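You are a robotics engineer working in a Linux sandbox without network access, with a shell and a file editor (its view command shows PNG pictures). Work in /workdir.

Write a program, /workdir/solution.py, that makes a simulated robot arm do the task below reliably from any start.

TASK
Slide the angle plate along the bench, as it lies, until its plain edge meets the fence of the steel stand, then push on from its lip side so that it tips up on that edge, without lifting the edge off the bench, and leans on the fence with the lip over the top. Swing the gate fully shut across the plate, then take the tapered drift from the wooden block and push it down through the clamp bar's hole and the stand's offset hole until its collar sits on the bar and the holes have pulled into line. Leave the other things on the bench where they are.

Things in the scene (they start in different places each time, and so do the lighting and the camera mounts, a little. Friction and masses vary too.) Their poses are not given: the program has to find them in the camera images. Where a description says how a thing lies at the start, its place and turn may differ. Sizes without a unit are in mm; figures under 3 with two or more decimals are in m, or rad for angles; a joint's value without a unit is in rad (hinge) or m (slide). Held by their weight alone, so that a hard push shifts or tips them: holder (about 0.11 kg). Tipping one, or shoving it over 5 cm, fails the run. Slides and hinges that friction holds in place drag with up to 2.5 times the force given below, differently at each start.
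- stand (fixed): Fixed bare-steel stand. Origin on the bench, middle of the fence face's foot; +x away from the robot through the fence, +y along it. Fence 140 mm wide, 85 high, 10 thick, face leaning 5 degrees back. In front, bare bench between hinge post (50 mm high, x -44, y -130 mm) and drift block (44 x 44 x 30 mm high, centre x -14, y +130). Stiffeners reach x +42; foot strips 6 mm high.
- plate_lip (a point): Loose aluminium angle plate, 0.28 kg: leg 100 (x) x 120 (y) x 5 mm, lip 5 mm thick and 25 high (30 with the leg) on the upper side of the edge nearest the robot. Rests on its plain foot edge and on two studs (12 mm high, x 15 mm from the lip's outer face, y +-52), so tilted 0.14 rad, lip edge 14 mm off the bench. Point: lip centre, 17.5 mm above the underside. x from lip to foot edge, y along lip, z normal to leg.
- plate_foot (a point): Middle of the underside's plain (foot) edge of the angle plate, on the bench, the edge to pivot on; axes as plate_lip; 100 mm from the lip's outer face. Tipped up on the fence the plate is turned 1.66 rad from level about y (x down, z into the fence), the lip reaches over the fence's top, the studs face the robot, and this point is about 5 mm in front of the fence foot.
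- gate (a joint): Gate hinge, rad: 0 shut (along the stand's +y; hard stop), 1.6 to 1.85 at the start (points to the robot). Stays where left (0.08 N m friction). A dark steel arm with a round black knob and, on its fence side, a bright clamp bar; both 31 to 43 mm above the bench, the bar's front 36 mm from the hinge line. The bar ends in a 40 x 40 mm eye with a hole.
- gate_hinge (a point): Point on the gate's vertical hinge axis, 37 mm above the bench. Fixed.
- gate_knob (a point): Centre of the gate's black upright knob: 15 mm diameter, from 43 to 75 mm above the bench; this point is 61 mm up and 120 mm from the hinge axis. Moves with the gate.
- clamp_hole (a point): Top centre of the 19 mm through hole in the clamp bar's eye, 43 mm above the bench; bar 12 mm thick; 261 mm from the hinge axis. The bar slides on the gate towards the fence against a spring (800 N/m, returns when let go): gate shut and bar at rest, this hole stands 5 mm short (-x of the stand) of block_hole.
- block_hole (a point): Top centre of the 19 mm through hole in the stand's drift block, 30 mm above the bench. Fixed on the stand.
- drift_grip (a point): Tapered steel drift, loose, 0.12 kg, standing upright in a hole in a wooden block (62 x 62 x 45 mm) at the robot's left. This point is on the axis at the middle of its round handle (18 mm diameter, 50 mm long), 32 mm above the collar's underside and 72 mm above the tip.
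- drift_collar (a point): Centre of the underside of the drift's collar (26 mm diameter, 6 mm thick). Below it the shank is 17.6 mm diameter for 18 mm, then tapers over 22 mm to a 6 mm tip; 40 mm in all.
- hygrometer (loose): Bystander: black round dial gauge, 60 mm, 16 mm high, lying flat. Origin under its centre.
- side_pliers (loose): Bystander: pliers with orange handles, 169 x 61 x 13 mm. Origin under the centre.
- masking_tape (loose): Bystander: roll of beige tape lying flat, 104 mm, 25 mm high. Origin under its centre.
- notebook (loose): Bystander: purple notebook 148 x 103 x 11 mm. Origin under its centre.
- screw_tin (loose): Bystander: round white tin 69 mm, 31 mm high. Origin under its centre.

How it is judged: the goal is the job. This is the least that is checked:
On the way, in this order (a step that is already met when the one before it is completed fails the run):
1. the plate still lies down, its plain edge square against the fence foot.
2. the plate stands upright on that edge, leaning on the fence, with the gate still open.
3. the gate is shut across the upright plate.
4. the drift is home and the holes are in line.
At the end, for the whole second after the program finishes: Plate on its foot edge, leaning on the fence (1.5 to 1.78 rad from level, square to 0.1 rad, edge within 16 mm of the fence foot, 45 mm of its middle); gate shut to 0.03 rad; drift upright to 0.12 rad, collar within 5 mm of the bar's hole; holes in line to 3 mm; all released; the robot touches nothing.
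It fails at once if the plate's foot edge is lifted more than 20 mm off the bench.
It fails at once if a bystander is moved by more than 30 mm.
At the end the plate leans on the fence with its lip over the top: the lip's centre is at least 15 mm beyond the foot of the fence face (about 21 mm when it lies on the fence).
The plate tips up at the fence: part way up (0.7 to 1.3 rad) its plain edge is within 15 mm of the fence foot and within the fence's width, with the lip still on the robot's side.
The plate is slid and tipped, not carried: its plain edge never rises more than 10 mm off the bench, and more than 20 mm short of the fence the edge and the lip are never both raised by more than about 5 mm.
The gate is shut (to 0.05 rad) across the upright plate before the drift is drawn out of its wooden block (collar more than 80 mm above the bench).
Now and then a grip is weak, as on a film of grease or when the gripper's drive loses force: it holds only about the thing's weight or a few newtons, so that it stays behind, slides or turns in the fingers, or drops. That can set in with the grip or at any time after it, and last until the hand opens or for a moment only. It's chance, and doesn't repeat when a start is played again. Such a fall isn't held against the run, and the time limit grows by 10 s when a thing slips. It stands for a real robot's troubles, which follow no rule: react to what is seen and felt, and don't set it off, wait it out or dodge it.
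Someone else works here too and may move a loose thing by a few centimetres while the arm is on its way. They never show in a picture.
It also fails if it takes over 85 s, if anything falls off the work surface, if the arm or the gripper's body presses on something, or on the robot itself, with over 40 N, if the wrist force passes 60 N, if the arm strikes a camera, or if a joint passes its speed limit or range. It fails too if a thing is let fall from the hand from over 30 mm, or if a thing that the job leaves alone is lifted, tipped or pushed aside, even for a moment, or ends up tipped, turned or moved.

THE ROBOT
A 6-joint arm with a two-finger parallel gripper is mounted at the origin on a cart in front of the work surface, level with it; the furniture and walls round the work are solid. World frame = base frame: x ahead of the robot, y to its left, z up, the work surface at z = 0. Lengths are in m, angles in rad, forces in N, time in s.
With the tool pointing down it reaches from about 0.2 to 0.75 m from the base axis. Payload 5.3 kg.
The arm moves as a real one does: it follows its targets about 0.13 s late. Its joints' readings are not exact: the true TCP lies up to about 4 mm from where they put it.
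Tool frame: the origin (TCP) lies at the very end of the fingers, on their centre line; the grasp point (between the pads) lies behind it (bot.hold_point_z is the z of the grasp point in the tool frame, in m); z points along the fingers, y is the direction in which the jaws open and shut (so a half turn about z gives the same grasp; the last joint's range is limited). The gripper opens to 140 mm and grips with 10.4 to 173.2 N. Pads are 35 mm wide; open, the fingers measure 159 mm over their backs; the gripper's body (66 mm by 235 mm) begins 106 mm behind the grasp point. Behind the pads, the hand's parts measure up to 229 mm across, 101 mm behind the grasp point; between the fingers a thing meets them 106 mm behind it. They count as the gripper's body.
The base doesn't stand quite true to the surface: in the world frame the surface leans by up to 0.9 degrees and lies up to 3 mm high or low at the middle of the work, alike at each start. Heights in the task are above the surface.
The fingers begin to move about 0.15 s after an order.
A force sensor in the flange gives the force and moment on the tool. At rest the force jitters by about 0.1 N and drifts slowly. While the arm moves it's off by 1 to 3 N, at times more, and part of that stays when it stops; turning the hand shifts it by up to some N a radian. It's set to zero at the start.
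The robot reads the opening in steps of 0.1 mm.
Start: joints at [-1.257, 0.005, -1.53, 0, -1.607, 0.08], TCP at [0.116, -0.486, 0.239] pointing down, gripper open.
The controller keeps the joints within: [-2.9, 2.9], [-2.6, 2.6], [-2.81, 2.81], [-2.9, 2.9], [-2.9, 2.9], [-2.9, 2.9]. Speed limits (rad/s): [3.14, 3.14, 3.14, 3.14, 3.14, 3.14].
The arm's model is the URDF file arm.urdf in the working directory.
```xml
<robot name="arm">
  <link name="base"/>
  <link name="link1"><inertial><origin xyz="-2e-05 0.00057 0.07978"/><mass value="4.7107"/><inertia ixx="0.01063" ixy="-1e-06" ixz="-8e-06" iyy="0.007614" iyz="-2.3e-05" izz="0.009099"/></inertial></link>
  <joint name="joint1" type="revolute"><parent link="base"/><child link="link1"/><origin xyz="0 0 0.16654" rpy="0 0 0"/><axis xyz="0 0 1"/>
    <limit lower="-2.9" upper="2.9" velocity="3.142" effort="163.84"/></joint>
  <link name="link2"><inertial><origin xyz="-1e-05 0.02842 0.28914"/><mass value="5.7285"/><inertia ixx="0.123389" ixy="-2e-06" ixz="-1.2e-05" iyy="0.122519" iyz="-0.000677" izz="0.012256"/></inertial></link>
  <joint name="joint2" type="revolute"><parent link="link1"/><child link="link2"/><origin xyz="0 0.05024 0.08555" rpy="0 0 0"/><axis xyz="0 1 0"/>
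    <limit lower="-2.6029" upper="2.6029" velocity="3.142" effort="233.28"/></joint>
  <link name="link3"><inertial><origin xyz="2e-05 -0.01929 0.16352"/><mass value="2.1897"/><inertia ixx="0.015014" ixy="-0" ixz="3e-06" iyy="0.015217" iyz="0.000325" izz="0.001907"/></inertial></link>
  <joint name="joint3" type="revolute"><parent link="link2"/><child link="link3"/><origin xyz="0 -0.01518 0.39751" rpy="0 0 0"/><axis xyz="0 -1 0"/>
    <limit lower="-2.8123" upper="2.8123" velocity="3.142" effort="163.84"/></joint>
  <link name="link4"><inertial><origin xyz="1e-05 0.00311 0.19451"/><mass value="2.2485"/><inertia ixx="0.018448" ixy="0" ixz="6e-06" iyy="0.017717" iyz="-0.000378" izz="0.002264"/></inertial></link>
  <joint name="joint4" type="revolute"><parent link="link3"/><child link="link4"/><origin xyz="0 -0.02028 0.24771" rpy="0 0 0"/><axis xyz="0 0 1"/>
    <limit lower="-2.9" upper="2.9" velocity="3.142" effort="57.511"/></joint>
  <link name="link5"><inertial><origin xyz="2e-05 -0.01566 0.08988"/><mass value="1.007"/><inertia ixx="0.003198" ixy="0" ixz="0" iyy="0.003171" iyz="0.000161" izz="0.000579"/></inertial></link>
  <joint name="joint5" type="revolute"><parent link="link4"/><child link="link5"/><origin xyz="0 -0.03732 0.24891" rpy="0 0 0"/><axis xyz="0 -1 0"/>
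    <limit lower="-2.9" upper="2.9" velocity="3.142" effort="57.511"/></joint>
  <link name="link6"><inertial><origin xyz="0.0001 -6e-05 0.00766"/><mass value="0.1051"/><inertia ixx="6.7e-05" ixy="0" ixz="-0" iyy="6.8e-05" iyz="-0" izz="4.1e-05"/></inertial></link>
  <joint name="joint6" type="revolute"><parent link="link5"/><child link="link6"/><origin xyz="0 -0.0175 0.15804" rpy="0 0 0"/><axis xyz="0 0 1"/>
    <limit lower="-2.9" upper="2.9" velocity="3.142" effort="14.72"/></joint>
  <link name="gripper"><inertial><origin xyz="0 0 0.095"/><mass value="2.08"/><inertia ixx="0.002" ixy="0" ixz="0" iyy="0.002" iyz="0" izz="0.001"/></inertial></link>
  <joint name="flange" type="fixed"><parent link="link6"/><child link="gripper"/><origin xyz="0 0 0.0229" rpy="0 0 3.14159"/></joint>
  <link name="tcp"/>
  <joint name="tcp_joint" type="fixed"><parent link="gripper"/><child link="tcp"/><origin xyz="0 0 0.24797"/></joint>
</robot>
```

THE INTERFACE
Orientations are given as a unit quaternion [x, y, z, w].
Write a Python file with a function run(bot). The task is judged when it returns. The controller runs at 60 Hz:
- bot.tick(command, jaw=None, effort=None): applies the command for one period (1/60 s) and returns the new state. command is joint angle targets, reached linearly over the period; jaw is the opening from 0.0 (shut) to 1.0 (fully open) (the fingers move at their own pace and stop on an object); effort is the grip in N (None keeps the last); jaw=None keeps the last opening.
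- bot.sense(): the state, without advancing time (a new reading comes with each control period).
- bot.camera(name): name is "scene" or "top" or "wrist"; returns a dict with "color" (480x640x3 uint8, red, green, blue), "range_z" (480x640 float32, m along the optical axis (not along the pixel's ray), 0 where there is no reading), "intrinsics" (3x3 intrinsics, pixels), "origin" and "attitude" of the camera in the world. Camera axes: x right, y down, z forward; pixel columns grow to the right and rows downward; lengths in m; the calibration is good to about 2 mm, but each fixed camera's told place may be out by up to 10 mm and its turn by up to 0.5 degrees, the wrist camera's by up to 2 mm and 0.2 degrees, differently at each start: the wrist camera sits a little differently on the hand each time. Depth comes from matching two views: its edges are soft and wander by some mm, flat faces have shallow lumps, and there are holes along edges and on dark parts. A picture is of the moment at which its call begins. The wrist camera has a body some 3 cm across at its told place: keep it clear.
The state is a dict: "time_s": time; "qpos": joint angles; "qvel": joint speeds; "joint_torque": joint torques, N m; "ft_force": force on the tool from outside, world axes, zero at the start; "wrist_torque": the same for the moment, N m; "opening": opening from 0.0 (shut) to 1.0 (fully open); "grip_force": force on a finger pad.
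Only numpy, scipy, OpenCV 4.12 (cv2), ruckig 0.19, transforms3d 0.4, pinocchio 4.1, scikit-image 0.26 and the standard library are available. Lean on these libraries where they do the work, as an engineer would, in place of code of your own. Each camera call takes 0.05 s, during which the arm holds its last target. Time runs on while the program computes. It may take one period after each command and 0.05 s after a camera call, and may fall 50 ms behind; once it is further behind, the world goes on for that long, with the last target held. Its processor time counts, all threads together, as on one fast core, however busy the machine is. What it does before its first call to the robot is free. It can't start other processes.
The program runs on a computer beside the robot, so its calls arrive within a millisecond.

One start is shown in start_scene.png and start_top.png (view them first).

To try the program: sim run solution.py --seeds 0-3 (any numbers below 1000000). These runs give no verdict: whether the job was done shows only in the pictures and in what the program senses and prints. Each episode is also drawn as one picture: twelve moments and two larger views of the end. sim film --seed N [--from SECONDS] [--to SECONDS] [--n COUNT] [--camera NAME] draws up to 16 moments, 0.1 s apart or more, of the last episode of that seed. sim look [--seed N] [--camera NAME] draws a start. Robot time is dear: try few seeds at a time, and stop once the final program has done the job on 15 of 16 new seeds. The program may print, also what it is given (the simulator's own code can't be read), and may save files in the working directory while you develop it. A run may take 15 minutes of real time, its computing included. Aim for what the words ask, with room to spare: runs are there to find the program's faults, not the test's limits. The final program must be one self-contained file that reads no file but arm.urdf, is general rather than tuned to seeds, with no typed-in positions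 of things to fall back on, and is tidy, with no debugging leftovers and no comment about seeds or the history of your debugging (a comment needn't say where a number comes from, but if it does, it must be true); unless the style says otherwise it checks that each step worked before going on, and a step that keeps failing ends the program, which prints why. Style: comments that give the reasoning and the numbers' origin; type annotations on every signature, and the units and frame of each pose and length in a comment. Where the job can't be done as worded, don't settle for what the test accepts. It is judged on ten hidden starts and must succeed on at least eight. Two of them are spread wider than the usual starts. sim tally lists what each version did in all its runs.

View /workdir/start_scene.png

View /workdir/start_top.png

```bash
cd /workdir; ls -la; sim --help; cat arm.urdf | head -50; nproc; python3 -V
```

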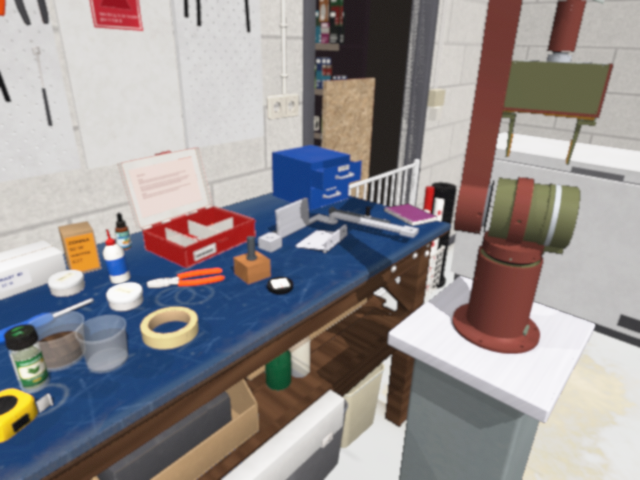

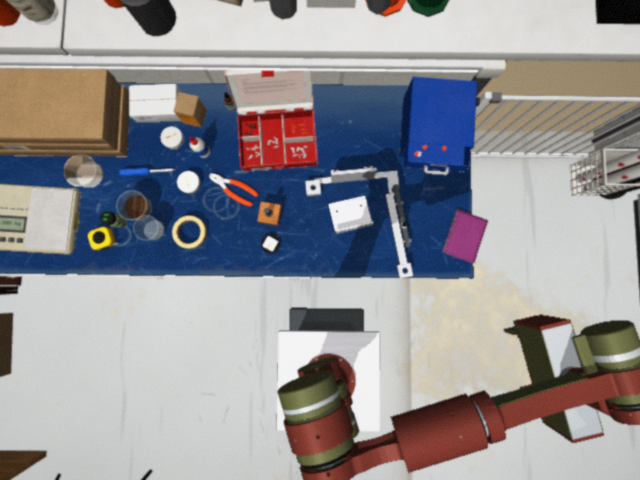

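```text
total 840
drwxr-xr-x  3 agent agent   4096 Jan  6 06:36 .
drwxr-xr-x 23 root  root    4096 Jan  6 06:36 ..
-rw-r--r--  1 agent agent   3051 Jan  1  1970 arm.urdf
drwxr-xr-x  2 agent agent   4096 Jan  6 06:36 pics
-rw-r--r--  1 agent agent 375203 Jan  1  1970 start_scene.png
-rw-r--r--  1 agent agent 464026 Jan  1  1970 start_top.png
usage: sim [-h] {run,look,film,tally} ...

positional arguments:
  {run,look,film,tally}

options:
  -h, --help            show this help message and exit
<robot name="arm">
  <link name="base"/>
  <link name="link1"><inertial><origin xyz="-2e-05 0.00057 0.07978"/><mass value="4.7107"/><inertia ixx="0.01063" ixy="-1e-06" ixz="-8e-06" iyy="0.007614" iyz="-2.3e-05" izz="0.009099"/></inertial></link>
  <joint name="joint1" type="revolute"><parent link="base"/><child link="link1"/><origin xyz="0 0 0.16654" rpy="0 0 0"/><axis xyz="0 0 1"/>
    <limit lower="-2.9" upper="2.9" velocity="3.142" effort="163.84"/></joint>
  <link name="link2"><inertial><origin xyz="-1e-05 0.02842 0.28914"/><mass value="5.7285"/><inertia ixx="0.123389" ixy="-2e-06" ixz="-1.2e-05" iyy="0.122519" iyz="-0.000677" izz="0.012256"/></inertial></link>
  <joint name="joint2" type="revolute"><parent link="link1"/><child link="link2"/><origin xyz="0 0.05024 0.08555" rpy="0 0 0"/><axis xyz="0 1 0"/>
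    <limit lower="-2.6029" upper="2.6029" velocity="3.142" effort="233.28"/></joint>
  <link name="link3"><inertial><origin xyz="2e-05 -0.01929 0.16352"/><mass value="2.1897"/><inertia ixx="0.015014" ixy="-0" ixz="3e-06" iyy="0.015217" iyz="0.000325" izz="0.001907"/></inertial></link>
  <joint name="joint3" type="revolute"><parent link="link2"/><child link="link3"/><origin xyz="0 -0.01518 0.39751" rpy="0 0 0"/><axis xyz="0 -1 0"/>
    <limit lower="-2.8123" upper="2.8123" velocity="3.142" effort="163.84"/></joint>
  <link name="link4"><inertial><origin xyz="1e-05 0.00311 0.19451"/><mass value="2.2485"/><inertia ixx="0.018448" ixy="0" ixz="6e-06" iyy="0.017717" iyz="-0.000378" izz="0.002264"/></inertial></link>
  <joint name="joint4" type="revolute"><parent link="link3"/><child link="link4"/><origin xyz="0 -0.02028 0.24771" rpy="0 0 0"/><axis xyz="0 0 1"/>
    <limit lower="-2.9" upper="2.9" velocity="3.142" effort="57.511"/></joint>
  <link name="link5"><inertial><origin xyz="2e-05 -0.01566 0.08988"/><mass value="1.007"/><inertia ixx="0.003198" ixy="0" ixz="0" iyy="0.003171" iyz="0.000161" izz="0.000579"/></inertial></link>
  <joint name="joint5" type="revolute"><parent link="link4"/><child link="link5"/><origin xyz="0 -0.03732 0.24891" rpy="0 0 0"/><axis xyz="0 -1 0"/>
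    <limit lower="-2.9" upper="2.9" velocity="3.142" effort="57.511"/></joint>
  <link name="link6"><inertial><origin xyz="0.0001 -6e-05 0.00766"/><mass value="0.1051"/><inertia ixx="6.7e-05" ixy="0" ixz="-0" iyy="6.8e-05" iyz="-0" izz="4.1e-05"/></inertial></link>
  <joint name="joint6" type="revolute"><parent link="link5"/><child link="link6"/><origin xyz="0 -0.0175 0.15804" rpy="0 0 0"/><axis xyz="0 0 1"/>
    <limit lower="-2.9" upper="2.9" velocity="3.142" effort="14.72"/></joint>
  <link name="gripper"><inertial><origin xyz="0 0 0.095"/><mass value="2.08"/><inertia ixx="0.002" ixy="0" ixz="0" iyy="0.002" iyz="0" izz="0.001"/></inertial></link>
  <joint name="flange" type="fixed"><parent link="link6"/><child link="gripper"/><origin xyz="0 0 0.0229" rpy="0 0 3.14159"/></joint>
  <link name="tcp"/>
  <joint name="tcp_joint" type="fixed"><parent link="gripper"/><child link="tcp"/><origin xyz="0 0 0.24797"/></joint>
</robot>4
Python 3.13.15
```

```bash
cd /workdir; for c in run look film tally; do sim $c --help; done; ls pics; python3 -c "import pinocchio, cv2, ruckig, scipy; print('ok')"; python3 -c "import matplotlib; print('mpl')"; python3 -c "import mujoco"
```

```bash
cd /workdir; python3 -c "
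import cv2
a=cv2.imread('start_top.png')[140:300,240:460]; b=cv2.imread('start_scene.png')[160:320,220:440]
cv2.imwrite('/tmp/z.png',cv2.vconcat([cv2.resize(x,None,fx=4,fy=4,interpolation=cv2.INTER_CUBIC) for x in (a,b)]))"
```

View /tmp/z.png

```text
usage: sim run [-h] [--seeds SEEDS] [--film] program

positional arguments:
  program

options:
  -h, --help     show this help message and exit
  --seeds SEEDS
  --film
usage: sim look [-h] [--seed SEED] [--camera CAMERA]

options:
  -h, --help       show this help message and exit
  --seed SEED
  --camera CAMERA
usage: sim film [-h] [--seed SEED] [--from START] [--to STOP] [--n N]
                [--camera CAMERA]

options:
  -h, --help       show this help message and exit
  --seed SEED
  --from START
  --to STOP
  --n N
  --camera CAMERA
usage: sim tally [-h] [program]

positional arguments:
  program

options:
  -h, --help  show this help message and exit
ok
Traceback (most recent call last):
  File "<string>", line 1, in <module>
    import matplotlib; print('mpl')
    ^^^^^^^^^^^^^^^^^
ModuleNotFoundError: No module named 'matplotlib'
```

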